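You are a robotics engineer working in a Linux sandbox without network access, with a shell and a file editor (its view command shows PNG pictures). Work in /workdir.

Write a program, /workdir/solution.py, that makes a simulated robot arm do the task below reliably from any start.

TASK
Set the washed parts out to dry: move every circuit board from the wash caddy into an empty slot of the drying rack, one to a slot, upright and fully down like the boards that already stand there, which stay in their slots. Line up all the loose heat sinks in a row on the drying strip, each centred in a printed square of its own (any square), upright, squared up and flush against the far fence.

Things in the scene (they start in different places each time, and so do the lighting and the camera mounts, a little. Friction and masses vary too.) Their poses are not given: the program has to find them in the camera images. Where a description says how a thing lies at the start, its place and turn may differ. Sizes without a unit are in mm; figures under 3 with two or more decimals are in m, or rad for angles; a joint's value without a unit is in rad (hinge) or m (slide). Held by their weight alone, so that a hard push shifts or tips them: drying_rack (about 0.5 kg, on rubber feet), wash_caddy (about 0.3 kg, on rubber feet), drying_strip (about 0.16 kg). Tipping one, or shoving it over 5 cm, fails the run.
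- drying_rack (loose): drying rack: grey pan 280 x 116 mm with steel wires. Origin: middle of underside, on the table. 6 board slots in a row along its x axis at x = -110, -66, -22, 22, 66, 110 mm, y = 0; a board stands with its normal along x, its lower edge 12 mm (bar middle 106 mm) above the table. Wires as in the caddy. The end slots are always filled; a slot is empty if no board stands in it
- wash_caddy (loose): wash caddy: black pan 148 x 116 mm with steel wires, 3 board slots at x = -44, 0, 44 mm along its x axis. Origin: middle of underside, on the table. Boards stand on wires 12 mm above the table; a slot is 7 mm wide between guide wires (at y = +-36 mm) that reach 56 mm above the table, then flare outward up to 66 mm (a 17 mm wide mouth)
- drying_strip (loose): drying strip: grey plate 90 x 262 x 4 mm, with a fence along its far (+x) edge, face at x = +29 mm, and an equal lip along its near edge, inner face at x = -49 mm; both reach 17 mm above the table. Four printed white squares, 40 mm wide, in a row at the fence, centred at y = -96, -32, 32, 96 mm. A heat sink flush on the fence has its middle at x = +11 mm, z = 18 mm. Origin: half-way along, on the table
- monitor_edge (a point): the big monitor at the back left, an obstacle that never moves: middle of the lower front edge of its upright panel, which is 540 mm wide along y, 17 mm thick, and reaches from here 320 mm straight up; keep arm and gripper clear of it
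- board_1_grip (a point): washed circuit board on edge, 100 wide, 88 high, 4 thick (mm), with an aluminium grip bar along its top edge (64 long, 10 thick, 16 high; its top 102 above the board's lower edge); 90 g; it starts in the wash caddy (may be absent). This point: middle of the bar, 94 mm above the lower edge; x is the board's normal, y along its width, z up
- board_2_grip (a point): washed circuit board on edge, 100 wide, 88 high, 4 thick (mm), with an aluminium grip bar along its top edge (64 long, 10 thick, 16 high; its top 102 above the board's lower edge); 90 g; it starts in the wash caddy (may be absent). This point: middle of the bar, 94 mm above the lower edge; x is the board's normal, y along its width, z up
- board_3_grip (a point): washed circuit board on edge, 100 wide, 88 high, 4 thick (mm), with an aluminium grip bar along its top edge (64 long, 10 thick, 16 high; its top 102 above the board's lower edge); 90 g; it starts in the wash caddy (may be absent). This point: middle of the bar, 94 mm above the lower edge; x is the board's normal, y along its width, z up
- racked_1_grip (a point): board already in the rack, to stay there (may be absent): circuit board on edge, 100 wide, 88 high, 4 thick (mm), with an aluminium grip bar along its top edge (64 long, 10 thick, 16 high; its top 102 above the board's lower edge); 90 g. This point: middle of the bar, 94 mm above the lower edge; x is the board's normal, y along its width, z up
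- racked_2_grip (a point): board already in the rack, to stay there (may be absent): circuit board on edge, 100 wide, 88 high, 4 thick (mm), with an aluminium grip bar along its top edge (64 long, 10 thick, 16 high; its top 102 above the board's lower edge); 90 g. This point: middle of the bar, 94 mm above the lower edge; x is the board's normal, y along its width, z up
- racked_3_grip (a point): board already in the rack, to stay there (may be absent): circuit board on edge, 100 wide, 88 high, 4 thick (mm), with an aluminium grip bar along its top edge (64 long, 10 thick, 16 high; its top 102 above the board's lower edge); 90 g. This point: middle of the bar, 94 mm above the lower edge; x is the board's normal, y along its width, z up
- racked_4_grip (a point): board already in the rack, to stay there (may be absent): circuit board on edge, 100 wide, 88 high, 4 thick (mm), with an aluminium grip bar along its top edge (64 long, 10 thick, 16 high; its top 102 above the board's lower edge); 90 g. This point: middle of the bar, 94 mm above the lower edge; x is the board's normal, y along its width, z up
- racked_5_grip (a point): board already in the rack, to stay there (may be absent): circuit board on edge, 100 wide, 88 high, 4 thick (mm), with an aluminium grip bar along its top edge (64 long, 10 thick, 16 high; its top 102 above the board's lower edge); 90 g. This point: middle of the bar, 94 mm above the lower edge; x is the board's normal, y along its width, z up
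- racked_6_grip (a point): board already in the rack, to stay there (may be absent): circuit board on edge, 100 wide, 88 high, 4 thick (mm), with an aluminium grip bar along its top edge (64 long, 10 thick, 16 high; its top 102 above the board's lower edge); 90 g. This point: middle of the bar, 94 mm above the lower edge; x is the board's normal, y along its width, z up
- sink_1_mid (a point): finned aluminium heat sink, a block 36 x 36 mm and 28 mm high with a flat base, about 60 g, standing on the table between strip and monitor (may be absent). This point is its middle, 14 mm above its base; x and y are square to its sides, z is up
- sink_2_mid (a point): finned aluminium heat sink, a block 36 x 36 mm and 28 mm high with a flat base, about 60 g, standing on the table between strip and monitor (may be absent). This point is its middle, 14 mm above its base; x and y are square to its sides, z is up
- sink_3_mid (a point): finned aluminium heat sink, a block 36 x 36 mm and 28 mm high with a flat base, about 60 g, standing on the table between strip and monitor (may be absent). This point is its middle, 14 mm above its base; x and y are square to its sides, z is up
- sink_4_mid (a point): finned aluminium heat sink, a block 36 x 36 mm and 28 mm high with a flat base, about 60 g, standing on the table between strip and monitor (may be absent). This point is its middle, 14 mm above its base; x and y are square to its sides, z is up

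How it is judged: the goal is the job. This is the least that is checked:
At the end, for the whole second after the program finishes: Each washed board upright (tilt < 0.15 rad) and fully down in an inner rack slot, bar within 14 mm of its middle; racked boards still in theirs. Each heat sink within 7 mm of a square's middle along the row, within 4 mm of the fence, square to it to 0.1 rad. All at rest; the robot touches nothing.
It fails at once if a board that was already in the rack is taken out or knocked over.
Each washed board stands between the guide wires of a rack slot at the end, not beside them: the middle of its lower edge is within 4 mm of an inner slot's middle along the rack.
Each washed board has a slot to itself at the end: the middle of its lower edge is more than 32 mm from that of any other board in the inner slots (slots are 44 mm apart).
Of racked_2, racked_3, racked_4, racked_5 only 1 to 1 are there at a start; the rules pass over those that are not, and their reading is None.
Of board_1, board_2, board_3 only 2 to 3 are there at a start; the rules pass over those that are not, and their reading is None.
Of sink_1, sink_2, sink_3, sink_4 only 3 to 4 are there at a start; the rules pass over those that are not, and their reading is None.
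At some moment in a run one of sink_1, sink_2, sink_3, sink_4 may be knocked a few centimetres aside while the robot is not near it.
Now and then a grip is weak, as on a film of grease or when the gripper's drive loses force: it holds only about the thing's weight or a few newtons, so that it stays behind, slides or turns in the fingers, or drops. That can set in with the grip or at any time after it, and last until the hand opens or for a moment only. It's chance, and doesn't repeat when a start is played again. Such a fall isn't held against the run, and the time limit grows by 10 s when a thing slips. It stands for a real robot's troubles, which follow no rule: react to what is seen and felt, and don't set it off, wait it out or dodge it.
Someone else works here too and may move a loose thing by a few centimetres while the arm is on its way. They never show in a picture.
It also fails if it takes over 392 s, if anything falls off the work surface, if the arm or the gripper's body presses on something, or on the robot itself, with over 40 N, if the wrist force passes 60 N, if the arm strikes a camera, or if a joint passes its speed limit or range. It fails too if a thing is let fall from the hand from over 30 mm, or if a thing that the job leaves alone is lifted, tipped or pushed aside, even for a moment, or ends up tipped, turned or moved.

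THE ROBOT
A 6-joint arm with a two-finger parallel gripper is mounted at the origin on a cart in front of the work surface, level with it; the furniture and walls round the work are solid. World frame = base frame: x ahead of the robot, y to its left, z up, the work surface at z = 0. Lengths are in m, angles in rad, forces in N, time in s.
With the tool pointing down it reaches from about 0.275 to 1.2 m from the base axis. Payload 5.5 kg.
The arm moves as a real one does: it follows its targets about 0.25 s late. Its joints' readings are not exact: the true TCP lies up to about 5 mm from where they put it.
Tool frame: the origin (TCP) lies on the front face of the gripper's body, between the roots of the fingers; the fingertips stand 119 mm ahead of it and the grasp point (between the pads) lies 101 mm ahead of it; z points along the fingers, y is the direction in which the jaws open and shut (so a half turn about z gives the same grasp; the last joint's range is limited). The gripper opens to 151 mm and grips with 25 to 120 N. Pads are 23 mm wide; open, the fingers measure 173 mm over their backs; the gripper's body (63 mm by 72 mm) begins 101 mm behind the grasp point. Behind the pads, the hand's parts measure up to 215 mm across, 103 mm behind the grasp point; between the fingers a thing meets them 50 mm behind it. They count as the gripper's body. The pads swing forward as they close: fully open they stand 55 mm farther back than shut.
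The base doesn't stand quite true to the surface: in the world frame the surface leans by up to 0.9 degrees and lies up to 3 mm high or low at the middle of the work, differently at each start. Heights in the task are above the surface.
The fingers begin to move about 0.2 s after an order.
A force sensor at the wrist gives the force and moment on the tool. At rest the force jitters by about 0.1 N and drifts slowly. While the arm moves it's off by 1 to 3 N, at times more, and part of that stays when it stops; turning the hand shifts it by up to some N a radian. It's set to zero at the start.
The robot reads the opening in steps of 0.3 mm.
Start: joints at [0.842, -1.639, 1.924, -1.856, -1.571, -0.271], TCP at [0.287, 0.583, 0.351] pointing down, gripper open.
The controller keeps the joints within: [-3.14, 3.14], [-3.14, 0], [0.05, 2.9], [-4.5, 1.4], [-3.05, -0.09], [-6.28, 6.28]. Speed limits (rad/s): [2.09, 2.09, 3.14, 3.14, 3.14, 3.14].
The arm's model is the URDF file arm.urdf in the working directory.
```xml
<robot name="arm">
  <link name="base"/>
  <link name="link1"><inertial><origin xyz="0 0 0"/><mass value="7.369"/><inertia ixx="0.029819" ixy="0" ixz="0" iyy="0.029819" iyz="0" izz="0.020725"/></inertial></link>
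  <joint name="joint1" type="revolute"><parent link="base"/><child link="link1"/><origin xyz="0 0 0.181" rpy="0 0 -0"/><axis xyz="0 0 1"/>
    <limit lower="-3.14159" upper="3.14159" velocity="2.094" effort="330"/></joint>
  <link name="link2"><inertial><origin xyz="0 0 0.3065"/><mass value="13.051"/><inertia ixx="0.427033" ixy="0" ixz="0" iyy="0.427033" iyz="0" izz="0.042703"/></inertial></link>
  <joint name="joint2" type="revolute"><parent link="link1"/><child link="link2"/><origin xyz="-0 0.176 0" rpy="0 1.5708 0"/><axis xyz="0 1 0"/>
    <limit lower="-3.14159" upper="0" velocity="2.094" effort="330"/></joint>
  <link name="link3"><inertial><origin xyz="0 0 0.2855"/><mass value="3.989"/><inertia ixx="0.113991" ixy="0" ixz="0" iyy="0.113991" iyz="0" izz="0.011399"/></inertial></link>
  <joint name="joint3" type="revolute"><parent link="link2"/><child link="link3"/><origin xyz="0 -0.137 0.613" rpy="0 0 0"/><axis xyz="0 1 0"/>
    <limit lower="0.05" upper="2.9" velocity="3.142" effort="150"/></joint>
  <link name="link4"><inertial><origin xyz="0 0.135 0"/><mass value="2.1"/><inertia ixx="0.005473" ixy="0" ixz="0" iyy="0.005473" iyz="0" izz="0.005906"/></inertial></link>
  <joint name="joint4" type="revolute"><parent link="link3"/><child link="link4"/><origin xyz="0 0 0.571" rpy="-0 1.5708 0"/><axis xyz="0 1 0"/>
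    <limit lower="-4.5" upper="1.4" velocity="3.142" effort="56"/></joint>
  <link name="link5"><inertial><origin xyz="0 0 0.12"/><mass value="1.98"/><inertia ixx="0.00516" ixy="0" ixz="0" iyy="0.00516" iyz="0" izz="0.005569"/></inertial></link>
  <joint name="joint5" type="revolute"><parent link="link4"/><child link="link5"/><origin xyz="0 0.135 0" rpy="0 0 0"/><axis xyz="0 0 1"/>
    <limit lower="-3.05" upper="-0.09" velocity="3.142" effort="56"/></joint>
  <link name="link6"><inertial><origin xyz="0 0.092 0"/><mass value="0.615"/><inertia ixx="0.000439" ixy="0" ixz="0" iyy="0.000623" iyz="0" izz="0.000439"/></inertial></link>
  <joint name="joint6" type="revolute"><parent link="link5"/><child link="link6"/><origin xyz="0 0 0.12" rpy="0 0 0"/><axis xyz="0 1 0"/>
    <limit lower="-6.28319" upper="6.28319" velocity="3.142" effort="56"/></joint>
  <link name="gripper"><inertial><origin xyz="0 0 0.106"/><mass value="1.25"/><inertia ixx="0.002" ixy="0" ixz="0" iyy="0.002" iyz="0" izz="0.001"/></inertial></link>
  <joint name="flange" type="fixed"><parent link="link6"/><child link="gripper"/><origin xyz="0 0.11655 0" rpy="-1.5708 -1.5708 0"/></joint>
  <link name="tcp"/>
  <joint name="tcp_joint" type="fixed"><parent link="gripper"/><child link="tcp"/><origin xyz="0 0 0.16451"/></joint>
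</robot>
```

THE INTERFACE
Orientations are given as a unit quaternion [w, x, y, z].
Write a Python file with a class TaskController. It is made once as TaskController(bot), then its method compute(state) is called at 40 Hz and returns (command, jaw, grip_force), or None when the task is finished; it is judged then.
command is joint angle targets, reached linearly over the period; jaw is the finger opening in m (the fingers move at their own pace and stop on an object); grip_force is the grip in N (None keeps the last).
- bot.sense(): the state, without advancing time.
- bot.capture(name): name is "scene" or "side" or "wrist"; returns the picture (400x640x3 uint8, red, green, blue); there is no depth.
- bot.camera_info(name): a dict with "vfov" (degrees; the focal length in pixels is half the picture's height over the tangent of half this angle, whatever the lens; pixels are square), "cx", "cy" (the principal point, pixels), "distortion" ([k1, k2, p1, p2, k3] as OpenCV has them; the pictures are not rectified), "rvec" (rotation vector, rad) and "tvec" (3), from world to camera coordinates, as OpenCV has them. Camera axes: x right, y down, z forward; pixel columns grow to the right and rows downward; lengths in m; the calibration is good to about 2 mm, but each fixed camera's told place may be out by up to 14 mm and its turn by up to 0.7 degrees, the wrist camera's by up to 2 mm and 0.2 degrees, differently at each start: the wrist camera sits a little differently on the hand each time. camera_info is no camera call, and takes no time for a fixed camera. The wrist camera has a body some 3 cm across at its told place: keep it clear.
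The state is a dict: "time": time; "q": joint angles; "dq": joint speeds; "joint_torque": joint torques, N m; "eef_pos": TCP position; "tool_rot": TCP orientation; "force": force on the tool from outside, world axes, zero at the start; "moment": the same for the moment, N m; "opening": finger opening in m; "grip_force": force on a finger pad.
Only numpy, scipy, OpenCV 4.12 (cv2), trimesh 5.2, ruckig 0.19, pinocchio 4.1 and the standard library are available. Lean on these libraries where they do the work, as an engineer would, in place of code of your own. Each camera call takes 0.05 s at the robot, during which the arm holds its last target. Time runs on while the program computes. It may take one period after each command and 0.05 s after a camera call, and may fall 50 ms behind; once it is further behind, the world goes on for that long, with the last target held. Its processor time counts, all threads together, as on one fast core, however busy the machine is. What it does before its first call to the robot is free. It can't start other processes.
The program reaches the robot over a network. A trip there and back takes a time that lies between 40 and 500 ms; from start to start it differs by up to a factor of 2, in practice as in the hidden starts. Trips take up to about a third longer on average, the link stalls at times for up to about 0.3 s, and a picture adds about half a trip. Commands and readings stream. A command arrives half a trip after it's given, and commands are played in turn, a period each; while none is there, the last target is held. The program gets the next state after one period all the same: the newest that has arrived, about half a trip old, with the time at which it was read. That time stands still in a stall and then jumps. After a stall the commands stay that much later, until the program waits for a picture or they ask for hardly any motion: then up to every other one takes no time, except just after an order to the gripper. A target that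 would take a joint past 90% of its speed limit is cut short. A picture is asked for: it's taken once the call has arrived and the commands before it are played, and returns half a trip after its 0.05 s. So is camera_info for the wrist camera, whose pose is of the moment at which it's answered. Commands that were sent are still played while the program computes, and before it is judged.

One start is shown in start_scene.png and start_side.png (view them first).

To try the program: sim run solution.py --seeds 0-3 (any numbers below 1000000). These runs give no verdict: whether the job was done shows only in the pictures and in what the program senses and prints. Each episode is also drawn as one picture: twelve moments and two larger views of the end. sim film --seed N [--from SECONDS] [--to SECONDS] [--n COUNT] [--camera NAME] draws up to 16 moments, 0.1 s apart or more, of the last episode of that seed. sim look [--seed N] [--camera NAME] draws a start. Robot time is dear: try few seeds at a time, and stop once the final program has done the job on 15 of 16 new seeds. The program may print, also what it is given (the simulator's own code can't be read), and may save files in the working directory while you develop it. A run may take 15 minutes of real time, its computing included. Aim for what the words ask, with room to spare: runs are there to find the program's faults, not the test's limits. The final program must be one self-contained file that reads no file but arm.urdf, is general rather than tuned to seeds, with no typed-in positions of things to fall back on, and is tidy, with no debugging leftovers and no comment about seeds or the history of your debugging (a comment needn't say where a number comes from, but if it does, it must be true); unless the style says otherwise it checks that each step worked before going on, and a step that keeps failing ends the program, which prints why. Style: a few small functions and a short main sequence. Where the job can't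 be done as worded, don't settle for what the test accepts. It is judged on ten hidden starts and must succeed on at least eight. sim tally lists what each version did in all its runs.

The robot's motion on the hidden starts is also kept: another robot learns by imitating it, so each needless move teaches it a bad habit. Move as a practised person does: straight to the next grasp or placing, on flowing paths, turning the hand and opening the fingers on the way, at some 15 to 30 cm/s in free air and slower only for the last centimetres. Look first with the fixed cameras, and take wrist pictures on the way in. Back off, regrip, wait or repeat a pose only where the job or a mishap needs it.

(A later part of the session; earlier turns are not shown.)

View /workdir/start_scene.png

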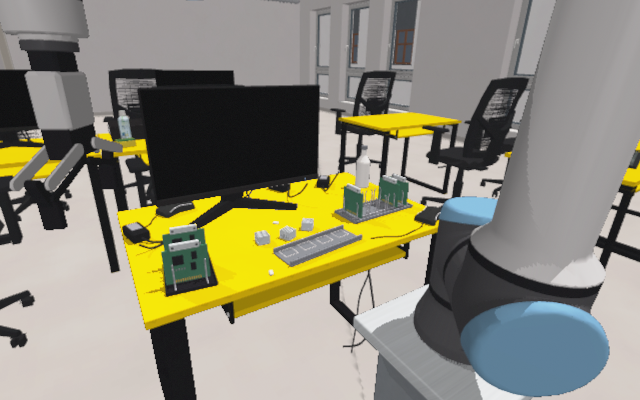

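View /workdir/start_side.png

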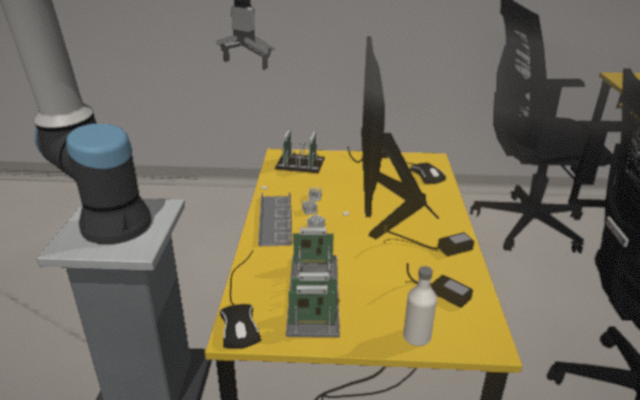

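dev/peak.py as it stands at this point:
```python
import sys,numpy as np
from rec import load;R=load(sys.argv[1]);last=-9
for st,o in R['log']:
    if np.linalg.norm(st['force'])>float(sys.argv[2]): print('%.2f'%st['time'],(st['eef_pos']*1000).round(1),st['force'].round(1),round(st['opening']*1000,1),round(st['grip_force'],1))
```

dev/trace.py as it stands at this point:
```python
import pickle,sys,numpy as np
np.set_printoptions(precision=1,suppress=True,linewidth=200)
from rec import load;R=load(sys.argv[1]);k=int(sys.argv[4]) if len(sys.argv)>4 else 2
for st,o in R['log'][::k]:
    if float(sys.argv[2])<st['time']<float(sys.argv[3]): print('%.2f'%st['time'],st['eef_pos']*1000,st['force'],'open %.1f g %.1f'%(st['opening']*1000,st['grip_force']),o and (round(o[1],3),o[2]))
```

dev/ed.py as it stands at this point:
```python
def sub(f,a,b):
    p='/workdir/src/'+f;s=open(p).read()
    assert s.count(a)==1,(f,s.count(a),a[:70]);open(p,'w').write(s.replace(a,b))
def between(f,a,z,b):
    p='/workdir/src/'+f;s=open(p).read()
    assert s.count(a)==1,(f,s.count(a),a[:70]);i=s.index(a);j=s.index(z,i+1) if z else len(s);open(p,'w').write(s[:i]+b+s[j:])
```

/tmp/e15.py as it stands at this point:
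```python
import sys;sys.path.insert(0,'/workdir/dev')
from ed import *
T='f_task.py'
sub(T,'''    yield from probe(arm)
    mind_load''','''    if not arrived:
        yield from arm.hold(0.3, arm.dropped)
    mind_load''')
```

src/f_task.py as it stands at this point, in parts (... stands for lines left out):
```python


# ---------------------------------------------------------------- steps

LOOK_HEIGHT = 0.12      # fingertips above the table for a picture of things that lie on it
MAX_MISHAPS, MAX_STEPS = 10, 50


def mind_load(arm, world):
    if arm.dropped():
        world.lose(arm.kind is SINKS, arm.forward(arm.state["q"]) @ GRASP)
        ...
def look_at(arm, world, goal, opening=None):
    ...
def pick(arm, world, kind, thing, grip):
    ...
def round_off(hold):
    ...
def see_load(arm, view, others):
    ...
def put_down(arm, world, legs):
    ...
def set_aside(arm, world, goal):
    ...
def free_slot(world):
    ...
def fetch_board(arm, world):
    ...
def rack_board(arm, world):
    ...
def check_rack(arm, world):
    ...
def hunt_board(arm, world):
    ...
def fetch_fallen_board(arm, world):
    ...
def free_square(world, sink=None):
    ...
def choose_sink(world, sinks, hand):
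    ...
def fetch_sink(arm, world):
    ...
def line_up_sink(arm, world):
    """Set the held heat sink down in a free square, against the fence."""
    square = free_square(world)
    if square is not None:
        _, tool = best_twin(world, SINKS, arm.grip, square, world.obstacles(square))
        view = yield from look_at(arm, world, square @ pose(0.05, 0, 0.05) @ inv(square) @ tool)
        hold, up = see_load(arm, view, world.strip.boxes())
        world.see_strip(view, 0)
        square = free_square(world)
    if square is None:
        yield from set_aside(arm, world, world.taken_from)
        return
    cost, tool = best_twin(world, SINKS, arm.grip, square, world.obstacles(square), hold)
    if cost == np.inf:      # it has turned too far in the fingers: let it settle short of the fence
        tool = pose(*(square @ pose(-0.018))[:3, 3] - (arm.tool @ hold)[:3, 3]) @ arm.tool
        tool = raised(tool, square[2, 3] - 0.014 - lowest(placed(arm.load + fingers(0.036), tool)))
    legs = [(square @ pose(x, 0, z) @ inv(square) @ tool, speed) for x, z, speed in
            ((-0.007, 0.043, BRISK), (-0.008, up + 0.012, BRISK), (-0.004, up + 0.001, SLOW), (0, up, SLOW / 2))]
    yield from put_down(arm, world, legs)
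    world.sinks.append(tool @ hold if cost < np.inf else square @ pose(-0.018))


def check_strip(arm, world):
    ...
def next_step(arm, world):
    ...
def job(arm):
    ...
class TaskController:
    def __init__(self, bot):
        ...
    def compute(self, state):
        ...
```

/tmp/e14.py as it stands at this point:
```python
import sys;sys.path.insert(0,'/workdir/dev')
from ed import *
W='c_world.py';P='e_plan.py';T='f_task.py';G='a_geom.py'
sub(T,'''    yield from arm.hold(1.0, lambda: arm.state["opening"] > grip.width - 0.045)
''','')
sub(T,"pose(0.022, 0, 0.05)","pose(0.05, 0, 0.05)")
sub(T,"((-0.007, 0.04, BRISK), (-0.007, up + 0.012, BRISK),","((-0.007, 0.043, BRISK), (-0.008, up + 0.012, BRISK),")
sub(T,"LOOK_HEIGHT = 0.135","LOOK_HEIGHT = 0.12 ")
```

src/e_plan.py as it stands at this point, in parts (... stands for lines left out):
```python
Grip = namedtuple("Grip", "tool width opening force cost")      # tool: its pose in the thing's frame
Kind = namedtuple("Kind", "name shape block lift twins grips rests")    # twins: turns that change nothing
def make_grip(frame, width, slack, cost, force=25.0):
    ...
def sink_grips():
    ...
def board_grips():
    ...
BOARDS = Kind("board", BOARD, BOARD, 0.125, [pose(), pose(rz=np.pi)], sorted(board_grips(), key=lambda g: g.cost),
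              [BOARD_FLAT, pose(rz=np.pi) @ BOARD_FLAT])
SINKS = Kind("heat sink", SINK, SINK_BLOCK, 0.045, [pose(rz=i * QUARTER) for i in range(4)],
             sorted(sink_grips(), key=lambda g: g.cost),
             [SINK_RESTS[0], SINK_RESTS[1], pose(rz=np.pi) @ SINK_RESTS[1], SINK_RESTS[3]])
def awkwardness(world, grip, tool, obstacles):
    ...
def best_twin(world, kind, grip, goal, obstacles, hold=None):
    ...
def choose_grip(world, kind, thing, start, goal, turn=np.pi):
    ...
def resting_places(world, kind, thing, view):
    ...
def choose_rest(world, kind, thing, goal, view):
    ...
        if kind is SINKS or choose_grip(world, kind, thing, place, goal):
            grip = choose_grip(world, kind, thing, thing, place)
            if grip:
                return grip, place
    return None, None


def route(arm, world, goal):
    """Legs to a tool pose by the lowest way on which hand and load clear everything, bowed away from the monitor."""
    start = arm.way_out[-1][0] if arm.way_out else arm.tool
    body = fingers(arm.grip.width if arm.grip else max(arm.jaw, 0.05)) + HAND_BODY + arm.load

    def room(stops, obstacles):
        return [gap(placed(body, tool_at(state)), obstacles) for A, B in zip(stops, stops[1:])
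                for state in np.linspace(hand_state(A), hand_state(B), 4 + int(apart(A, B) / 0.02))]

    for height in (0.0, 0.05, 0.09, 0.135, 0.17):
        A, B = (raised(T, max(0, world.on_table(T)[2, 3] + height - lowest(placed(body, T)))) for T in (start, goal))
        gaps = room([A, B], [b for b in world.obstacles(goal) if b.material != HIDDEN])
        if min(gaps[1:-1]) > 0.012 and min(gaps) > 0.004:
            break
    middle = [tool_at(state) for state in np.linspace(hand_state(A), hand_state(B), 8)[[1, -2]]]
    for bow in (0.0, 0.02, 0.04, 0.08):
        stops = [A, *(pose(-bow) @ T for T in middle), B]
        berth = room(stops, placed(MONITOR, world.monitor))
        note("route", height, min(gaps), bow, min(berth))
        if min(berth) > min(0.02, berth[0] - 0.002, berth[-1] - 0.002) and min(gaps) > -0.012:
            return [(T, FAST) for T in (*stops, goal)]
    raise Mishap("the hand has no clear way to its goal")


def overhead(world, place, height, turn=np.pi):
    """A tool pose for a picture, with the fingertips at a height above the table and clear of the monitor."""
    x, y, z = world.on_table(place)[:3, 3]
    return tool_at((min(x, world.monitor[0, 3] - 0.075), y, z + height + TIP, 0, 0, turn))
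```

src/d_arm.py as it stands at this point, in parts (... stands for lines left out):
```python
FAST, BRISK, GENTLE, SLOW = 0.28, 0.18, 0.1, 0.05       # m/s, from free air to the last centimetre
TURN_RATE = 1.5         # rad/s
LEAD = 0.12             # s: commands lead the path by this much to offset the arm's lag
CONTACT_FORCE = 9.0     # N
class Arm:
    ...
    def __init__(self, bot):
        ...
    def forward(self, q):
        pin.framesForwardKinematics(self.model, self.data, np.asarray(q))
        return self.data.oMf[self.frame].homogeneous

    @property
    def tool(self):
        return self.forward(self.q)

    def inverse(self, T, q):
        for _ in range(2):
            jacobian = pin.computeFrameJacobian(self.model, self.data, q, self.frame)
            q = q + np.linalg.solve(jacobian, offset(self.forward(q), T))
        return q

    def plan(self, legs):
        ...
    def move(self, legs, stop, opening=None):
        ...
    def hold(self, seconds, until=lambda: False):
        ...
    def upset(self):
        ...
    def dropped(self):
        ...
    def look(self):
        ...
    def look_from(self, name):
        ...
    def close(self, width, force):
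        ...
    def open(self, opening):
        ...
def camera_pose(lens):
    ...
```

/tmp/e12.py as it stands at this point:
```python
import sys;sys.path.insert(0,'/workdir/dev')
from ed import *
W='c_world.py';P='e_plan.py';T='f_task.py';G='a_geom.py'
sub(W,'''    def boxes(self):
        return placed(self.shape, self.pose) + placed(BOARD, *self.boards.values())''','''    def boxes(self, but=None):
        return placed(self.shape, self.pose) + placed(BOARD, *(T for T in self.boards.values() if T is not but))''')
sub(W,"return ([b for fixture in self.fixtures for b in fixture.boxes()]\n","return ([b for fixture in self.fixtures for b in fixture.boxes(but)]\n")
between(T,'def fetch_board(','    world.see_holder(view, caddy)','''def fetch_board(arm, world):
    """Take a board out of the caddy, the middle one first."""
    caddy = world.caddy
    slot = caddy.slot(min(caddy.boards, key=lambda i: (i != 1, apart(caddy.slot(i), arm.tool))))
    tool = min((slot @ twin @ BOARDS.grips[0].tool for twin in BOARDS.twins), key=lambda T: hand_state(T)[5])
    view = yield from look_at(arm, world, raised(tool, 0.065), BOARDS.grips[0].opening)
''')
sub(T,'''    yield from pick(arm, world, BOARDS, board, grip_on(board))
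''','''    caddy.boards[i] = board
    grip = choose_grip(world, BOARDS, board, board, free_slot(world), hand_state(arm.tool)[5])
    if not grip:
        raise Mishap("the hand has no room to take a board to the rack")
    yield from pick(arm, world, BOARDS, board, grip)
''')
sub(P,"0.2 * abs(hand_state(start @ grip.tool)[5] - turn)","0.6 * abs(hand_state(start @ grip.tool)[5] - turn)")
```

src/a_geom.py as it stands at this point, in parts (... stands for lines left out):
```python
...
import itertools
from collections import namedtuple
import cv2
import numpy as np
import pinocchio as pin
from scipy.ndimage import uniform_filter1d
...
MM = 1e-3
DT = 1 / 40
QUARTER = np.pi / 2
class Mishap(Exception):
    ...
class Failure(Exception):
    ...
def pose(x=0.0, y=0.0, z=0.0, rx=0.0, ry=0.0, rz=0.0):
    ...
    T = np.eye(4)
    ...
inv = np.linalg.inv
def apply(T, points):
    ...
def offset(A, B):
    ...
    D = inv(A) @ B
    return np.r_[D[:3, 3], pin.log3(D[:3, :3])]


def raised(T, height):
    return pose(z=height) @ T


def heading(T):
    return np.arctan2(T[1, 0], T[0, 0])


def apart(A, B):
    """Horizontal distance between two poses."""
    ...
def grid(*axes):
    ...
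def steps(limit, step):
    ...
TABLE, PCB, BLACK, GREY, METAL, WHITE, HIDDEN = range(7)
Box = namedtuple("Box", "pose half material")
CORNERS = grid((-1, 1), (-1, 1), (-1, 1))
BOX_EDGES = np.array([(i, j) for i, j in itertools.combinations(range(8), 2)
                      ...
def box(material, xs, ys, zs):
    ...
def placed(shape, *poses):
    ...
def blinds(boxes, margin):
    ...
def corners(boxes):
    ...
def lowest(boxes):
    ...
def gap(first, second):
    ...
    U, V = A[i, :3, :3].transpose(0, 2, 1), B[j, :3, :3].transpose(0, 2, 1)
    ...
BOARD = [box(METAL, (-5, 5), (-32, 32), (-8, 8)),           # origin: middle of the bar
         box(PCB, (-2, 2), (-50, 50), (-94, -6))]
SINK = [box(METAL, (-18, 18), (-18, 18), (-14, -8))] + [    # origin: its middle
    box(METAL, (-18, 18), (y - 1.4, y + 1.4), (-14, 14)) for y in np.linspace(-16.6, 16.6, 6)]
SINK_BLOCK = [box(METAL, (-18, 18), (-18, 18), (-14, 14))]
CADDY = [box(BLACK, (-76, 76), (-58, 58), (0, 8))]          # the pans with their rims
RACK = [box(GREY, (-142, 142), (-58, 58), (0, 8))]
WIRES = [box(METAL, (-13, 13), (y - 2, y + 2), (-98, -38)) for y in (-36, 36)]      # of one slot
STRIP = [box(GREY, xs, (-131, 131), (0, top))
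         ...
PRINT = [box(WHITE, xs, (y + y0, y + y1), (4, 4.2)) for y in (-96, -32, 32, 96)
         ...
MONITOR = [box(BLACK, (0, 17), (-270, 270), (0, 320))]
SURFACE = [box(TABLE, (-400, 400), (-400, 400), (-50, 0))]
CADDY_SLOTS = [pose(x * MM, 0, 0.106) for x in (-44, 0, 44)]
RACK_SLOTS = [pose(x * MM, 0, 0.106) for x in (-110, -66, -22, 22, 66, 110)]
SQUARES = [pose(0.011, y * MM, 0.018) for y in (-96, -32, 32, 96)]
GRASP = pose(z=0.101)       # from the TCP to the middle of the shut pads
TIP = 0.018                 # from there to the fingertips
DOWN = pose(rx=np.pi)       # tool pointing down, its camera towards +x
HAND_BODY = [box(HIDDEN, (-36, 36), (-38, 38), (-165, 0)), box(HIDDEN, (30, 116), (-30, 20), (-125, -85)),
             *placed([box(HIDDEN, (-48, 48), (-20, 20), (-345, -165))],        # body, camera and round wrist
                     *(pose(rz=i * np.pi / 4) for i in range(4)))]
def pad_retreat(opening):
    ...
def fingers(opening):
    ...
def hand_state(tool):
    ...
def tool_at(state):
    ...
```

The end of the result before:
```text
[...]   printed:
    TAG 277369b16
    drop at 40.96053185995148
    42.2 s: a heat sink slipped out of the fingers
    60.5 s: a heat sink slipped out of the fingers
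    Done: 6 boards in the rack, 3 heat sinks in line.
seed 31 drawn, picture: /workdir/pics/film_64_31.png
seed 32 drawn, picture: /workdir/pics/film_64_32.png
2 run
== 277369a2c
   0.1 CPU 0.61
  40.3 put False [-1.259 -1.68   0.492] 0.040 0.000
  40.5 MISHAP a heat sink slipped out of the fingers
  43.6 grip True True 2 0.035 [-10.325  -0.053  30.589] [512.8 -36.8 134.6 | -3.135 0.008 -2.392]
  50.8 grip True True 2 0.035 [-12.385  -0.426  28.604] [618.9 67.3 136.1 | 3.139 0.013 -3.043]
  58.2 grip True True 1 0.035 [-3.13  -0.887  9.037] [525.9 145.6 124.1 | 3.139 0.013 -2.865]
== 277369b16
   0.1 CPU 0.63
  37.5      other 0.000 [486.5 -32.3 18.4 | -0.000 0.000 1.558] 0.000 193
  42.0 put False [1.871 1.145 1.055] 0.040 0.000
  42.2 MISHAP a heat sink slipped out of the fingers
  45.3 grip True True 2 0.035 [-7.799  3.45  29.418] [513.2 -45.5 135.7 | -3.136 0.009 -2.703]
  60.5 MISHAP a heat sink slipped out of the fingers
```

```bash
cd /workdir; python dev/peak.py 27639fc14 26 | head; F='rises|CPU|look lag|route|around'; grep -vE "$F" data/run_27639fc14.txt | awk '$1>45 && $1<58' | cut -c1-250; python dev/trace.py 27639fc14 46.5 49.6 3;  grep -vE "$F" data/run_277369b16.txt | awk '$1>58 && $1<66' | cut -c1-250
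```

```text
34.08 [529.6 -98.2 220.2] [-15.4   0.3  34.2] 35.1 30.2
34.11 [529.8 -99.1 215.7] [-17.9  -0.7  39.9] 35.1 32.9
34.14 [530.  -99.8 209.8] [-20.   -0.7  45.6] 35.1 37.5
34.16 [ 530.  -100.1  207. ] [-19.7  -0.7  46.6] 35.1 39.6
34.18 [ 530.  -100.3  203.3] [-21.5  -1.1  46.8] 35.1 41.9
34.21 [ 529.9 -100.3  199.8] [-25.8  -0.4  45.8] 35.1 42.8
34.23 [ 529.6 -100.2  196.4] [-27.2   0.3  40.2] 35.1 42.9
  45.9 VIEW 12
  45.9   fins 0.55579543 11 -83 1.571
  45.9   sink False [583.2 157.8 14.1 | -0.014 -0.009 -0.877] 0.822 207
  45.9   sinks [583.2 157.8 14.1 | -0.014 -0.009 -0.877] [506.8 197.2 13.2 | -0.002 0.015 1.337] [477.7 -102.2 21.1 | -0.005 0.022 1.601]
  48.0 grip True True 0 0.035 [-2.575  1.499  1.135] [583.8 159.5 122.5 | -3.128 0.009 2.265]
  48.0 STEP line_up_sink
  48.8 MISHAP a heat sink slipped out of the fingers
  48.8 STEP fetch_sink
  49.9 VIEW 13
  49.9   fins 0.67435706 17 -83 1.571
  49.9   sink False [581.3 155.7 14.4 | -0.003 0.017 2.283] 0.865 194
  49.9   sinks [581.3 155.7 14.4 | -0.003 0.017 2.283] [506.8 197.2 13.2 | -0.002 0.015 1.337] [477.9 -102.0 21.5 | -0.005 0.023 1.600]
  51.9 grip True True 0 0.035 [-0.395  1.04   4.097] [579.8 156.9 122.9 | 3.139 0.017 2.283]
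  51.9 STEP line_up_sink
  53.4 VIEW 14
  53.4   held [0.4 -0.0 -0.0 | 0.000 -0.000 -0.001]0.85 [0.0 0.1 0.8 | 0.000 -0.000 -0.000]0.85 [0.9 -0.1 -0.9 | 0.000 -0.012 -0.001]0.84
  53.4   fins 0.7872683 12 -96 1.571
  53.4   sinks [506.8 197.2 13.2 | -0.002 0.015 1.337] [477.5 -100.6 20.1 | -0.002 0.019 1.602]
  53.4 strip [464.0 -5.0 1.3 | -0.020 -0.009 0.032] 0.960 []
  55.4 put True [-5.013 -1.143 -0.834] 0.035 25.421
  55.9 STEP fetch_sink
  57.6 VIEW 15
  57.6   fins 0.67134416 11 -33 0.000
  57.6   sink False [506.9 197.2 13.3 | -0.009 0.017 1.330] 0.984 244
  57.6   sinks [506.9 197.2 13.3 | -0.009 0.017 1.330] [478.9 -101.7 20.3 | -0.002 0.019 1.601] [477.4 -37.5 20.2 | 0.020 0.009 -3.111]
46.52 [580.6 157.6 238.1] [-2.3  1.   0.2] open 49.9 g 0.0 (0.05, 25.0)
46.60 [580.6 157.6 238.1] [-2.3  0.8  0. ] open 49.9 g 0.0 (0.05, 25.0)
46.68 [580.7 157.6 237.7] [-2.3  0.9  0.6] open 49.9 g 0.0 (0.05, 25.0)
46.76 [580.9 157.7 235.7] [-2.5  0.8  1.2] open 49.9 g 0.0 (0.05, 25.0)
46.83 [581.4 157.8 231.2] [-2.2  0.8  1.9] open 49.9 g 0.0 (0.05, 25.0)
46.90 [582.1 158.  221.4] [-2.3  1.2  1.1] open 49.9 g 0.0 (0.05, 25.0)
46.97 [583.  158.3 208.9] [-2.3  2.   1.2] open 49.9 g 0.0 (0.05, 25.0)
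47.06 [583.8 158.8 188.1] [-3.6  1.  -0.6] open 49.9 g 0.0 (0.05, 25.0)
47.12 [584.  159.  174.4] [-2.7  0.9 -1. ] open 49.9 g 0.0 (0.05, 25.0)
47.20 [583.9 159.3 156.7] [-4.1  1.4 -1.8] open 49.9 g 0.0 (0.05, 25.0)
47.27 [583.8 159.4 145.6] [-3.6  1.4 -0.8] open 49.9 g 0.0 (0.05, 25.0)
47.35 [583.7 159.5 135.6] [-2.9  1.  -0.9] open 49.9 g 0.0 (0.05, 25.0)
47.42 [583.6 159.5 129.7] [-3.2  0.9 -0.5] open 49.9 g 0.0 (0.05, 25.0)
47.51 [583.6 159.5 125.8] [-3.1  1.  -0.5] open 49.9 g 0.0 (0.0, 25.0)
47.58 [583.6 159.5 124.1] [-2.8  0.9 -0.5] open 49.9 g 0.0 (0.0, 25.0)
47.65 [583.7 159.5 123. ] [-3.  1.  0.] open 49.9 g 0.0 (0.0, 25.0)
47.73 [583.7 159.5 122.5] [-3.  1.  0.] open 49.9 g 0.0 (0.0, 25.0)
47.80 [583.7 159.5 122.5] [-3.   1.   0.1] open 49.9 g 0.0 (0.0, 25.0)
47.88 [583.7 159.5 122.5] [-2.9  1.   0.1] open 46.2 g 0.0 (0.0, 25.0)
47.95 [583.8 159.5 122.5] [-5.7  0.4  7.4] open 35.6 g 4.4 (0.0, 25.0)
48.01 [583.9 159.5 122.7] [-2.8  0.7  1.7] open 35.1 g 26.2 (0.0, 25.0)
48.10 [584.  159.5 122.7] [-2.7  0.8  2.2] open 35.1 g 26.3 (0.0, 25.0)
48.17 [583.9 159.5 122.7] [-2.6  1.2 -0. ] open 35.4 g 20.1 (0.0, 25.0)
48.24 [583.8 159.5 122.6] [-2.7  0.9  0.3] open 35.9 g 3.5 (0.0, 25.0)
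48.33 [583.7 159.5 122.7] [-3.1  0.8 -0.3] open 35.9 g 2.9 (0.0, 25.0)
48.41 [583.6 159.5 124.1] [-2.8  0.9 -0.9] open 35.9 g 2.8 (0.0, 25.0)
48.48 [583.6 159.5 127.2] [-3.5  1.  -1. ] open 35.9 g 2.6 (0.0, 25.0)
48.55 [583.7 159.3 133.4] [-2.8  1.3 -1.1] open 35.9 g 2.2 (0.0, 25.0)
48.63 [583.4 157.8 143.1] [-2.5  2.6  0. ] open 35.9 g 1.9 (0.0, 25.0)
48.70 [582.5 154.1 151.6] [-2.9  3.3  0.7] open 23.3 g 0.0 (0.0, 25.0)
48.78 [580.  144.7 160.8] [-3.5  2.9  1.4] open 2.3 g 0.0 (0.0, 25.0)
48.86 [576.2 131.6 166.5] [-3.9  2.1  0.2] open 0.0 g 0.0 (0.0, 25.0)
48.92 [571.8 116.8 169.4] [-5.   2.9  0.4] open 0.0 g 0.0 (0.0, 25.0)
49.01 [565.8  97.3 171.2] [-3.8 -2.2  0.3] open -0.0 g 0.0 (0.0, 25.0)
49.08 [562.9  87.9 171.9] [-4.6 -2.8  0.7] open -0.0 g 0.0 (0.05, 25.0)
49.16 [561.8  84.8 172.1] [-3.9 -0.  -0. ] open -0.0 g 0.0 (0.05, 25.0)
49.23 [561.7  84.7 173. ] [-3.9  0.2 -0.7] open 0.0 g 0.0 (0.05, 25.0)
49.29 [561.8  85.4 175. ] [-4.4 -0.2 -0.7] open -0.0 g 0.0 (0.05, 25.0)
49.38 [562.7  87.9 180.6] [-4.3 -0.8 -0.2] open -0.0 g 0.0 (0.05, 25.0)
49.44 [564.3  92.6 187.3] [-3.3 -0.9 -0.5] open -0.0 g 0.0 (0.05, 25.0)
49.52 [567.5 102.3 198.2] [-3.6 -0.5  0.7] open 6.3 g 0.0 (0.05, 25.0)
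49.59 [571.  113.2 207.9] [-3.7  0.7  1.1] open 17.1 g 0.0 (0.05, 25.0)
  59.7 grip True True 0 0.035 [4.142 1.275 3.623] [551.3 228.8 124.5 | -3.137 0.011 -3.111]
  59.7 STEP line_up_sink
  60.5 MISHAP a heat sink slipped out of the fingers
  60.5 STEP fetch_sink
  61.5 VIEW 16
  61.5   fins 0.4279471 3 -27 1.676
  61.5   sink False [552.4 225.1 15.7 | -0.010 0.005 1.601] 0.997 244
  61.5   sinks [552.4 225.1 15.7 | -0.010 0.005 1.601] [465.2 -39.1 19.6 | -0.005 0.006 1.574] [465.4 25.0 20.2 | -0.009 0.005 1.574]
  63.6 grip True True 0 0.035 [4.35  1.431 3.318] [551.3 225.6 124.2 | -3.136 0.010 -3.111]
  63.6 STEP line_up_sink
  64.9 VIEW 17
  64.9   held [-0.1 -0.1 -0.0 | -0.000 -0.002 0.001]1.00 [0.0 -0.1 -0.2 | -0.000 -0.002 0.001]1.00 [0.1 -0.1 -0.5 | -0.000 -0.015 0.000]1.00
  64.9   fins 0.82652533 11 -32 1.571
  64.9   fins 0.7555301 11 -95 1.571
  64.9   sinks [465.0 -39.0 18.4 | -0.002 0.006 1.576] [465.1 25.1 18.9 | -0.006 0.004 1.576]
  64.9 strip [454.6 57.3 1.6 | -0.005 -0.011 0.004] 0.957 []
```

```bash
cd /workdir; cat > /tmp/e16.py <<'E'
import sys;sys.path.insert(0,'/workdir/dev')
from ed import *
T='f_task.py';P='e_plan.py'
sub(T,"LOOK_HEIGHT = 0.12 ","LOOK_HEIGHT = 0.135")
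between(P,'def route(','    for height in','''def clearances(arm, stops, obstacles):
    """The room that hand and load have at short steps along straight lines through the tool poses."""
    body = arm.boxes()
    return [gap(placed(body, tool_at(state)), obstacles) for A, B in zip(stops, stops[1:])
            for state in np.linspace(hand_state(A), hand_state(B), 4 + int(apart(A, B) / 0.02))]


def route(arm, world, goal):
    """Legs to a tool pose by the lowest way on which hand and load clear everything, bowed away from the monitor."""
    start, body = arm.way_out[-1][0] if arm.way_out else arm.tool, arm.boxes()
    obstacles = [b for b in world.obstacles(goal) if b.material != HIDDEN]
    if gap(placed(body, goal), obstacles) < -0.002:
        raise Mishap("the hand has no room where it is to go")
''')
sub(P,"gaps = room([A, B], [b for b in world.obstacles(goal) if b.material != HIDDEN])","gaps = clearances(arm, [A, B], obstacles)")
sub(P,"berth = room(stops,","berth = clearances(arm, stops,")
sub('d_arm.py','''    def inverse(''','''    def boxes(self):
        """Hand and load in the tool frame; empty fingers are taken to be about to open."""
        return fingers(self.grip.width if self.grip else max(self.jaw, 0.05)) + HAND_BODY + self.load

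    def inverse(''')
sub(P,'''def overhead(''','''def before_fence(arm, world, square, tool):
    """A pose on the way in to a placing from which the camera sees the square past the held heat sink."""
    entry, obstacles = shifted(tool, square, -0.007, 0.043), world.obstacles(square) + placed(MONITOR, world.monitor)
    views = [shifted(tool, square, x, 0.05) for x in (0.05, 0.025, 0, -0.02)]
    return max(views, key=lambda T: min(0.015, *clearances(arm, [T, entry], obstacles)))


def overhead(''')
sub('a_geom.py','''def heading(''','''def shifted(T, frame, x, z):
    """T moved along the x and z axes of another frame."""
    return frame @ pose(x, 0, z) @ inv(frame) @ T


def heading(''')
sub(T,"square @ pose(0.05, 0, 0.05) @ inv(square) @ tool","before_fence(arm, world, square, tool)")
sub(T,"(square @ pose(x, 0, z) @ inv(square) @ tool, speed)","(shifted(tool, square, x, z), speed)")
E
python /tmp/e16.py; sed -n '/^class World/,$p' src/c_world.py | grep -v '^ *note(' | sed -n '38,400p'; grep -v '^ *note(' src/e_plan.py
```

```text
    def on_table(self, T):
        """T set level on the table, a plane through the heights measured so far."""
        x, y = T[:2, 3]
        rows = [((1, p[0] - x, p[1] - y), p[2], 0.001) for p in self.heights.values()]
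        rows += [((1, 0, 0), 0, 0.008), ((0, 1, 0), 0, 0.007), ((0, 0, 1), 0, 0.007)]
        A, b, sigma = (np.array(column) for column in zip(*rows))
        z, slope_x, slope_y = np.linalg.lstsq(A / sigma[:, None], b / sigma, rcond=None)[0]
        return pose(x, y, z, slope_y, -slope_x) @ pose(rz=heading(T))

    def on_strip(self, T):
        x, y, _ = apply(inv(self.strip.pose), T[:3, 3])
        return -0.052 < x < 0.032 and abs(y) < 0.131

    def floor(self, T):
        """T set level on what lies under it: the strip's plate or the table."""
        if self.on_strip(T):
            local = inv(self.strip.pose) @ T
            return self.strip.pose @ pose(*local[:2, 3], 0.004, rz=heading(local))
        return self.on_table(T)

    def lined_up(self, sink):
        local = inv(self.strip.pose) @ sink
        square = min(SQUARES, key=lambda T: apart(T, local))
        x, y, _ = np.abs(local[:3, 3] - square[:3, 3])
        askew = abs(np.sin(2 * heading(local))) / 2
        return x < 0.0025 and y < 0.0045 and askew < 0.06 and local[2, 2] > 0.99

    def boards_missing(self):
        seen = len(self.caddy.boards) + len(self.rack.boards) + len(self.fallen)
        return 0 if self.board_count is None else self.board_count - seen

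    def take(self, thing):
        """Note that a thing is now in the hand."""
        self.taken_from, i = thing, self.caddy.nearest(thing)
        self.sinks, self.fallen = ([T for T in things if T is not thing] for things in (self.sinks, self.fallen))
        if apart(self.caddy.slot(i), thing) < 0.015 and thing[2, 2] > 0.98:
            self.caddy.boards.pop(i, None)
            self.caddy.sure.discard(i)
        self.checked.discard("strip")

    def lose(self, is_sink, place):
        """Note that the held thing has slipped out; close to where it was taken, it has stayed there."""
        self.lost_at, i = place, self.caddy.nearest(self.taken_from)
        stayed = apart(place, self.taken_from) < 0.06
        if is_sink:
            self.sinks.append(self.taken_from if stayed else raised(self.floor(place), 0.014))
        elif stayed and apart(self.caddy.slot(i), self.taken_from) < 0.015:
            self.caddy.boards[i] = self.taken_from

    def boxes(self, but=None):
        """The fixtures, boards and heat sinks as the cameras see them."""
        return ([b for fixture in self.fixtures for b in fixture.boxes(but)]
                + placed(BOARD, *(T for T in self.fallen if T is not but))
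                + placed(SINK_BLOCK, *(T for T in self.sinks if T is not but)))

    def obstacles(self, near, but=None):
        """All that stands on the table but the monitor, and last the table itself."""
        return (self.boxes(but) + self.caddy.wires() + self.rack.wires() + self.clutter
                + placed(SURFACE, self.on_table(near)))

    def pass_on_error(self, error):
        """The scene camera misplaces everything much alike: shift the rough places by the mean error so far."""
        shift = pose(*error / (len(self.heights) + 1))
        self.sinks = [shift @ T for T in self.sinks]
        for fixture in self.fixtures:
            if fixture.name not in self.heights:
                fixture.move_to(shift @ fixture.pose)

    def see_holder(self, view, holder, most=6):
        """Measure the caddy or the rack, and the boards in it, of which there are at most so many."""
        cover = blinds(placed(BOARD, *self.fallen), 0.004)
        T, _ = holder.locate(view, self.on_table(holder.pose), others=cover)
        T = fit(view, holder.shape, T, NUDGED, cover + blinds(placed(BOARD, *(T @ s for s in holder.slots)), 0.004)).pose
        fits = [fit_in_slot(view, T @ slot, placed(holder.shape, T) + cover) for slot in holder.slots]
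        green = [slot_is_green(view, T @ slot) for slot in holder.slots]
        matched = [i for i, result in enumerate(fits) if result.quality > (0.4 if green[i] else 0.6)]
        filled = sorted({*matched, *holder.sure, *(i for i in holder.boards if green[i] is not False)},
                        key=lambda i: (i not in holder.sure, -fits[i].quality * fits[i].count, i))[:most]
        boards = {i: fits[i].pose if i in matched else T @ holder.slots[i] for i in filled}
        freedom = ON_TABLE if apart(view.hand[0].pose, T) < 0.11 else LEVEL     # a slanting view misjudges height
        result = fit(view, holder.shape, T, freedom, cover + blinds(placed(BOARD, *boards.values()), 0.0015),
                     (8, 5, 3, 2, 2), self.on_table(T))
        if result.quality < 0.6:        # little of the pan shows, so go by the boards as well
            result = fit(view, holder.outline(), T, LEVEL, cover, (5, 3, 2, 2))
        if result.quality < 0.6:
            holder.move_to(self.on_table(locate(view, holder.outline(), holder.pose, 0.15, 0.6)[0]))
            raise Mishap(f"the {holder.name} was not recognised")
        if holder.name not in self.heights:
            self.pass_on_error(result.pose[:2, 3] - holder.pose[:2, 3])
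        holder.pose, self.heights[holder.name] = result.pose, result.pose[:3, 3]
        holder.boards = {i: fit(view, BOARD, board, IN_SLOT, placed(holder.shape, holder.pose), (3, 2), holder.slot(i)).pose
                         for i, board in boards.items()}
        holder.sure |= {i for i in boards if fits[i].quality > 0.6 and fits[i].count > 50}

    def see_strip(self, view, radius):
        """Measure the strip, and the heat sinks in view."""
        self.clutter, fallen = [], blinds(placed(BOARD, *self.fallen), 0.004)
        T, _ = locate(view, STRIP, self.on_table(self.strip.pose), others=fallen)
        self.move_fixture(self.strip, T)
        cover = fallen + blinds(placed(SINK_BLOCK, *self.sinks), 0.006)
        self.move_fixture(self.strip, fit(view, STRIP, T, ON_TABLE, cover, (8, 5, 3), self.on_table(T)).pose)
        seen = self.see_sinks(view, radius)
        result = fit(view, STRIP + PRINT, self.strip.pose, ON_TABLE, fallen + blinds(placed(SINK_BLOCK, *self.sinks), 0.003),
                     (3, 2, 2), self.on_table(self.strip.pose))
        if result.quality < 0.6:
            self.move_fixture(self.strip, self.on_table(locate(view, STRIP, self.strip.pose, 0.15, 0.6)[0]))
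            raise Mishap("the strip was not recognised")
        self.strip.pose, self.heights["strip"] = result.pose, result.pose[:3, 3]

    def move_fixture(self, fixture, T):
        if fixture is self.strip:
            self.sinks = [T @ inv(fixture.pose) @ S if self.on_strip(S) else S for S in self.sinks]
        fixture.move_to(T)

    def see_surroundings(self, view):
        """Follow the fixtures that are partly in view, which someone may have moved."""
        for fixture in self.fixtures:
            cover = blinds(placed(BOARD, *fixture.boards.values(), *self.fallen) + fixture.wires()
                           + placed(SINK_BLOCK, *self.sinks), 0.003)
            shape = STRIP + PRINT if fixture is self.strip else fixture.shape
            result = fit(view, shape, fixture.pose, NUDGED, cover, (8, 4, 2))
            if result.count > 30 and result.quality < 0.7:
                T, _ = locate(view, shape + fixture.outline()[len(fixture.shape):], fixture.pose, 0.05, 0.2)
                result = max(result, fit(view, shape, T, LEVEL, cover, (12, 8, 4, 2)), key=support)
            if result.count > 30 and result.quality > 0.65:
                self.move_fixture(fixture, result.pose)

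    def sink_places(self, view):
        """Places on the table where a heat sink would fill grey pixels that nothing else explains."""
        known = [b for fixture in self.fixtures for b in fixture.boxes()] + placed(BOARD, *self.fallen)
        unknown = view.mask(blinds(known, 0.002) + view.hand)
        grey = (view.kind[..., :LIGHT].max(2) < 0.5) & (view.rgb[..., 2] > 40) & table_mask(view) & ~unknown
        body = np.array([(0.014 * np.cos(a), 0.014 * np.sin(a), z)
                         for a in np.arange(8) * np.pi / 4 for z in (-0.011, 0.011)] + [(0, 0, 0)] * 2)
        places = view.back_project(pixels_of(grey, 3)[:30000], self.on_table(self.strip.pose)[2, 3] + 0.014)
        pixels, found = view.project(places[:, None] + body), []
        while len(places) and len(found) < 16:
            evidence = cv2.GaussianBlur(grey + np.float32(0.3) * unknown, (0, 0), 0.002 * view.focal / view.eye[2])
            score = sample(evidence, pixels).mean(1)
            if score.max() < 0.66:
                break
            found.append(self.floor(pose(*places[score.argmax()])))
            grey &= ~view.mask(placed(SINK_BLOCK, raised(found[-1], 0.014)))
        return found

    def measure_sink(self, view, place, finned, neighbours):
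        """The fit of a heat sink at a place; one that is remembered there most likely has not moved."""
        fixed = self.caddy.boxes() + self.rack.boxes() + placed(STRIP, self.strip.pose) + placed(BOARD, *self.fallen)
        others = fixed + placed(PRINT, self.strip.pose) + blinds(placed(SINK_BLOCK, *neighbours), 0)
        others = [b for b in others if apart(b.pose, place) < b.half.max() + 0.05]
        solid = fixed + placed(SURFACE, self.on_table(place))
        result = fit_sink(view, self.floor(place), others, finned, lambda T: gap(placed(SINK_BLOCK, T), solid) > -0.004)
        for S in (S for S in self.sinks if finned and apart(S, place) < 0.012):
            again = fit(view, SINK, raised(self.floor(S), 0.014), LEVEL, others, (2, 2))
            result = again if again.quality > result.quality - 0.06 else result
        return result

    def see_sinks(self, view, radius):
        """Measure the heat sinks that are within a radius of the hand or not where they were."""
        hand, fits, seen = view.hand[0].pose, [], []
        finned = [T for T in find_fins(view, self.strip.pose) if self.on_strip(T)]
        places = finned + [T for T in self.sink_places(view)
                           if not (self.on_strip(T) and any(apart(T, other) < 0.025 for other in finned))]
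        for i, place in enumerate(places):
            striped, distance = i < len(finned), apart(place, hand)
            shown = view.shows(apply(place, CORNERS * (0.022, 0.022, 0.014) + (0, 0, 0.014))).mean()
            unmoved = any(apart(S, place) < (0.004 if striped else 0.007) for S in self.sinks)
            if (shown > (0.85 if striped else 0.6) and place[0, 3] < self.monitor[0, 3] + 0.02
                    and (distance < radius or not unmoved and (distance < 0.1 or not striped))):
                neighbours = [raised(T, 0.014) for T in places if apart(T, place) > 0.032]
                fits.append(self.measure_sink(view, place, striped, neighbours))
        for result in sorted(fits, key=lambda result: -result.quality):
            if result.quality > 0.62 and all(apart(result.pose, T) > 0.028 for T in seen):
                seen.append(result.pose)
        moved = [T for T in seen if all(apart(T, S) > 0.033 for S in self.sinks)]

        def gone(S):        # on the grey strip a sink is easily overlooked, so more is asked there
            if view.shows(apply(S, CORNERS * 0.02)).mean() < 0.9 or S[2, 2] > 0.9 and shows_fins(view, S):
                return False
            if self.on_strip(S):
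                return apart(S, hand) < radius or any(apart(S, T) < 0.09 for T in moved)
            return all(apart(S, T) > 0.02 for T in places)

        self.sinks = seen + [S for S in self.sinks if all(apart(S, T) > 0.033 for T in seen) and not gone(S)]
        return seen

    def see_fallen(self, view):
        """Measure the boards in view that stand in no slot."""
        self.fallen, background = [], view.hand + blinds(placed(MONITOR, self.monitor), 0.015)
        for _ in range(self.boards_missing()):
            known = [*self.caddy.boards.values(), *self.rack.boards.values(), *self.fallen]
            for patch in green_patches(view, blinds(placed(BOARD, *known), 0.003) + background)[:2]:
                result = fit_fallen_board(view, patch, self.on_table, self.boxes() + background)
                if result.quality > 0.6 and all(np.linalg.norm(offset(T, result.pose)[:3]) > 0.025 for T in known):
                    self.fallen.append(result.pose)
                    break

    def see_clutter(self, view):
        """Take whatever else is on the table near the hand for low obstacles."""
        known = (blinds(self.boxes() + self.caddy.wires() + self.rack.wires(), 0.004)
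                 + blinds(placed(MONITOR, self.monitor), 0.018))
        rest = (view.kind[..., YELLOW] < 0.3) & ~view.mask(known + blinds(view.hand, 0.003))
        rest = cv2.morphologyEx(rest.astype(np.uint8), cv2.MORPH_OPEN, np.ones((3, 3)))
        hand = view.hand[0].pose
        places = view.back_project(pixels_of(rest, 2), self.on_table(hand)[2, 3] + 0.006)
        cells = np.unique(np.round(places[np.linalg.norm(places[:, :2] - hand[:2, 3], axis=1) < 0.2] / 0.006), axis=0)
        self.clutter = placed([box(HIDDEN, (-3, 3), (-3, 3), (-6, 9))], *(pose(*cell * 0.006) for cell in cells))


# ---------------------------------------------------------------- choosing grips and routes

Grip = namedtuple("Grip", "tool width opening force cost")      # tool: its pose in the thing's frame
Kind = namedtuple("Kind", "name shape block lift twins grips rests")    # twins: turns that change nothing


def make_grip(frame, width, slack, cost, force=25.0):
    """A grip from above the origin of `frame`, with the jaws along its y."""
    return Grip(frame @ DOWN @ inv(GRASP) @ pose(z=pad_retreat(width)), width, width + slack, force, cost)


def sink_grips():
    """Across two sides: best straight down and deep, else narrower, shallower, pitched or skew."""
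    for turn, (pitch, pitch_cost), (depth, depth_cost), (slack, skew, slack_cost) in itertools.product(
            np.arange(4) * QUARTER,
            ((0, 0), (0.35, 3), (-0.35, 3), (0.785, 6), (-0.785, 6), (QUARTER, 8), (-QUARTER, 8),
             (2.356, 9), (-2.356, 9), (np.pi, 9)),
            ((0.0095, 0), (0.015, 1), (0.0205, 2)),
            ((0.014, 0, 0), (0.008, 0, 1), (0.02, 0.3, 12), (0.02, -0.3, 12))):
        if not (skew and pitch):
            yield make_grip(pose(rz=turn + skew) @ pose(ry=pitch) @ pose(z=depth), 0.036, slack,
                            pitch_cost + depth_cost + slack_cost)


def board_grips():
    """Across the bar; for a board that lies, by the bar's ends or by the board's own edges."""
    for turn, flip in itertools.product((0, np.pi), (0, np.pi)):
        face, tip = pose(rz=turn), pose(0.0115, 0, TIP, rz=flip)        # tip: from a pad's lower corner
        for pitch, (slack, height, cost) in itertools.product((0, 0.35, 0.7), ((0.019, 0.002, 0), (0.009, 0.012, 4))):
            yield make_grip(face @ pose(z=height, rx=pitch) @ pose(rz=QUARTER + flip), 0.01, slack, cost + 8 * pitch)
        for depth, cost in ((0.007, 6), (0.003, 7), (0.0, 10)):
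            yield make_grip(face @ pose(-depth, 0, 0.0025, ry=0.785) @ tip, 0.064, 0.012, cost, 50.0)
        for depth, cost in ((0.005, 10), (0.002, 11), (0.0005, 14)):
            flat = face @ pose(-depth, 0, ry=QUARTER) @ pose(z=TIP)
            for along in (-0.0075, 0.02, 0.035, 0.05, 0.065, 0.08):
                yield make_grip(flat @ pose(along, rz=flip), 0.1 if along > 0 else 0.064, 0.012,
                                cost + 20 * abs(along - 0.04), 50.0)
            for along in steps(0.02, 0.02):
                yield make_grip(flat @ pose(0.043, along, rz=QUARTER + flip), 0.102, 0.012, cost + 1, 50.0)


BOARDS = Kind("board", BOARD, BOARD, 0.125, [pose(), pose(rz=np.pi)], sorted(board_grips(), key=lambda g: g.cost),
              [BOARD_FLAT, pose(rz=np.pi) @ BOARD_FLAT])
SINKS = Kind("heat sink", SINK, SINK_BLOCK, 0.045, [pose(rz=i * QUARTER) for i in range(4)],
             sorted(sink_grips(), key=lambda g: g.cost),
             [SINK_RESTS[0], SINK_RESTS[1], pose(rz=np.pi) @ SINK_RESTS[1], SINK_RESTS[3]])


def awkwardness(world, grip, tool, obstacles):
    """The cost of gripping or letting go at a tool pose; infinite if the hand has no room there."""
    if tool[2, 2] > -0.6:
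        return np.inf
    wrist, state = apply(tool, (0, 0, -0.28)), hand_state(tool)
    lean = np.linalg.norm(state[3:5])
    if (abs(state[5] - np.pi) > 2.2 or np.linalg.norm(wrist[:2]) < 0.33
            or lean > 0.2 and wrist[0] > world.monitor[0, 3] - 0.06):
        return np.inf
    hand = fingers(grip.opening) + HAND_BODY
    room = gap(placed(hand + fingers(grip.width)[:2], tool) + placed(hand[:2], raised(tool, 0.025)), obstacles)
    berth = gap(placed(hand, tool), placed(MONITOR, world.monitor))     # its place is known only roughly
    if room < 0.0012 or berth < 0.002:
        return np.inf
    return 2 * lean + 0.5 * abs(state[5] - np.pi) + 1500 * (max(0.005 - room, 0) + max(0.016 - berth, 0))


def best_twin(world, kind, grip, goal, obstacles, hold=None):
    """Cost and tool pose for putting a thing at `goal`, turned whichever way suits the hand best."""
    tools = [goal @ twin @ (grip.tool if hold is None else inv(hold)) for twin in kind.twins]
    return min(((awkwardness(world, grip, T, obstacles), T) for T in tools), key=lambda r: r[0])


def choose_grip(world, kind, thing, start, goal, turn=np.pi):
    """The best grip with which a thing can be both taken at `start` and put at `goal`, or None."""
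    here, there = world.obstacles(start, thing), world.obstacles(goal, thing)
    best, choice = np.inf, None
    for grip in kind.grips:
        if grip.cost >= best:
            break
        cost = grip.cost + awkwardness(world, grip, start @ grip.tool, here)
        if cost < best:
            cost += best_twin(world, kind, grip, goal, there)[0] + 0.6 * abs(hand_state(start @ grip.tool)[5] - turn)
            if cost < best:
                best, choice = cost, grip
    return choice


def resting_places(world, kind, thing, view):
    """Free poses in which to lay a thing down: for a board across the strip's lips, else on the table in view."""
    obstacles = world.obstacles(thing, thing)[:-1]
    if kind is BOARDS:
        for y, side, skew in itertools.product((0.104, 0.0, -0.06), (np.pi, 0), (0, 0.4, -0.4)):
            place = pose(-0.01, 0, 0.019, rz=side) @ pose(y=y, rz=skew) @ pose(y=0.045, rx=-QUARTER) @ pose(rz=-QUARTER)
            if gap(placed(BOARD, world.strip.pose @ place), [b for b in obstacles if b.material != GREY]) > 0.015:
                yield world.strip.pose @ place
    spots = sorted((world.on_table(pose(*thing[:3, 3] + step)) for step in grid(*[steps(0.15, 0.025)] * 2, [0])),
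                   key=lambda T: apart(T, thing))
    for rest in kind.rests:
        free = (T @ rest for T in spots if view.contains(view.project(corners(placed(kind.block, T @ rest)))).all()
                and gap(placed(kind.block, T @ rest), obstacles) > 0.022 and T[0, 3] < world.monitor[0, 3] - 0.09)
        yield from itertools.islice(free, 0, 12, 3)


def choose_rest(world, kind, thing, goal, view):
    """A grip, and a place to lay a thing from which the hand can take it on towards `goal`."""
    for place in resting_places(world, kind, thing, view):
        if kind is SINKS or choose_grip(world, kind, thing, place, goal):
            grip = choose_grip(world, kind, thing, thing, place)
            if grip:
                return grip, place
    return None, None


def clearances(arm, stops, obstacles):
    """The room that hand and load have at short steps along straight lines through the tool poses."""
    body = arm.boxes()
    return [gap(placed(body, tool_at(state)), obstacles) for A, B in zip(stops, stops[1:])
            for state in np.linspace(hand_state(A), hand_state(B), 4 + int(apart(A, B) / 0.02))]


def route(arm, world, goal):
    """Legs to a tool pose by the lowest way on which hand and load clear everything, bowed away from the monitor."""
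    start, body = arm.way_out[-1][0] if arm.way_out else arm.tool, arm.boxes()
    obstacles = [b for b in world.obstacles(goal) if b.material != HIDDEN]
    if gap(placed(body, goal), obstacles) < -0.002:
        raise Mishap("the hand has no room where it is to go")
    for height in (0.0, 0.05, 0.09, 0.135, 0.17):
        A, B = (raised(T, max(0, world.on_table(T)[2, 3] + height - lowest(placed(body, T)))) for T in (start, goal))
        gaps = clearances(arm, [A, B], obstacles)
        if min(gaps[1:-1]) > 0.012 and min(gaps) > 0.004:
            break
    middle = [tool_at(state) for state in np.linspace(hand_state(A), hand_state(B), 8)[[1, -2]]]
    for bow in (0.0, 0.02, 0.04, 0.08):
        stops = [A, *(pose(-bow) @ T for T in middle), B]
        berth = clearances(arm, stops, placed(MONITOR, world.monitor))
        if min(berth) > min(0.02, berth[0] - 0.002, berth[-1] - 0.002) and min(gaps) > -0.012:
            return [(T, FAST) for T in (*stops, goal)]
    raise Mishap("the hand has no clear way to its goal")


def before_fence(arm, world, square, tool):
    """A pose on the way in to a placing from which the camera sees the square past the held heat sink."""
    entry, obstacles = shifted(tool, square, -0.007, 0.043), world.obstacles(square) + placed(MONITOR, world.monitor)
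    views = [shifted(tool, square, x, 0.05) for x in (0.05, 0.025, 0, -0.02)]
    return max(views, key=lambda T: min(0.015, *clearances(arm, [T, entry], obstacles)))


def overhead(world, place, height, turn=np.pi):
    """A tool pose for a picture, with the fingertips at a height above the table and clear of the monitor."""
    x, y, z = world.on_table(place)[:3, 3]
    return tool_at((min(x, world.monitor[0, 3] - 0.075), y, z + height + TIP, 0, 0, turn))
```

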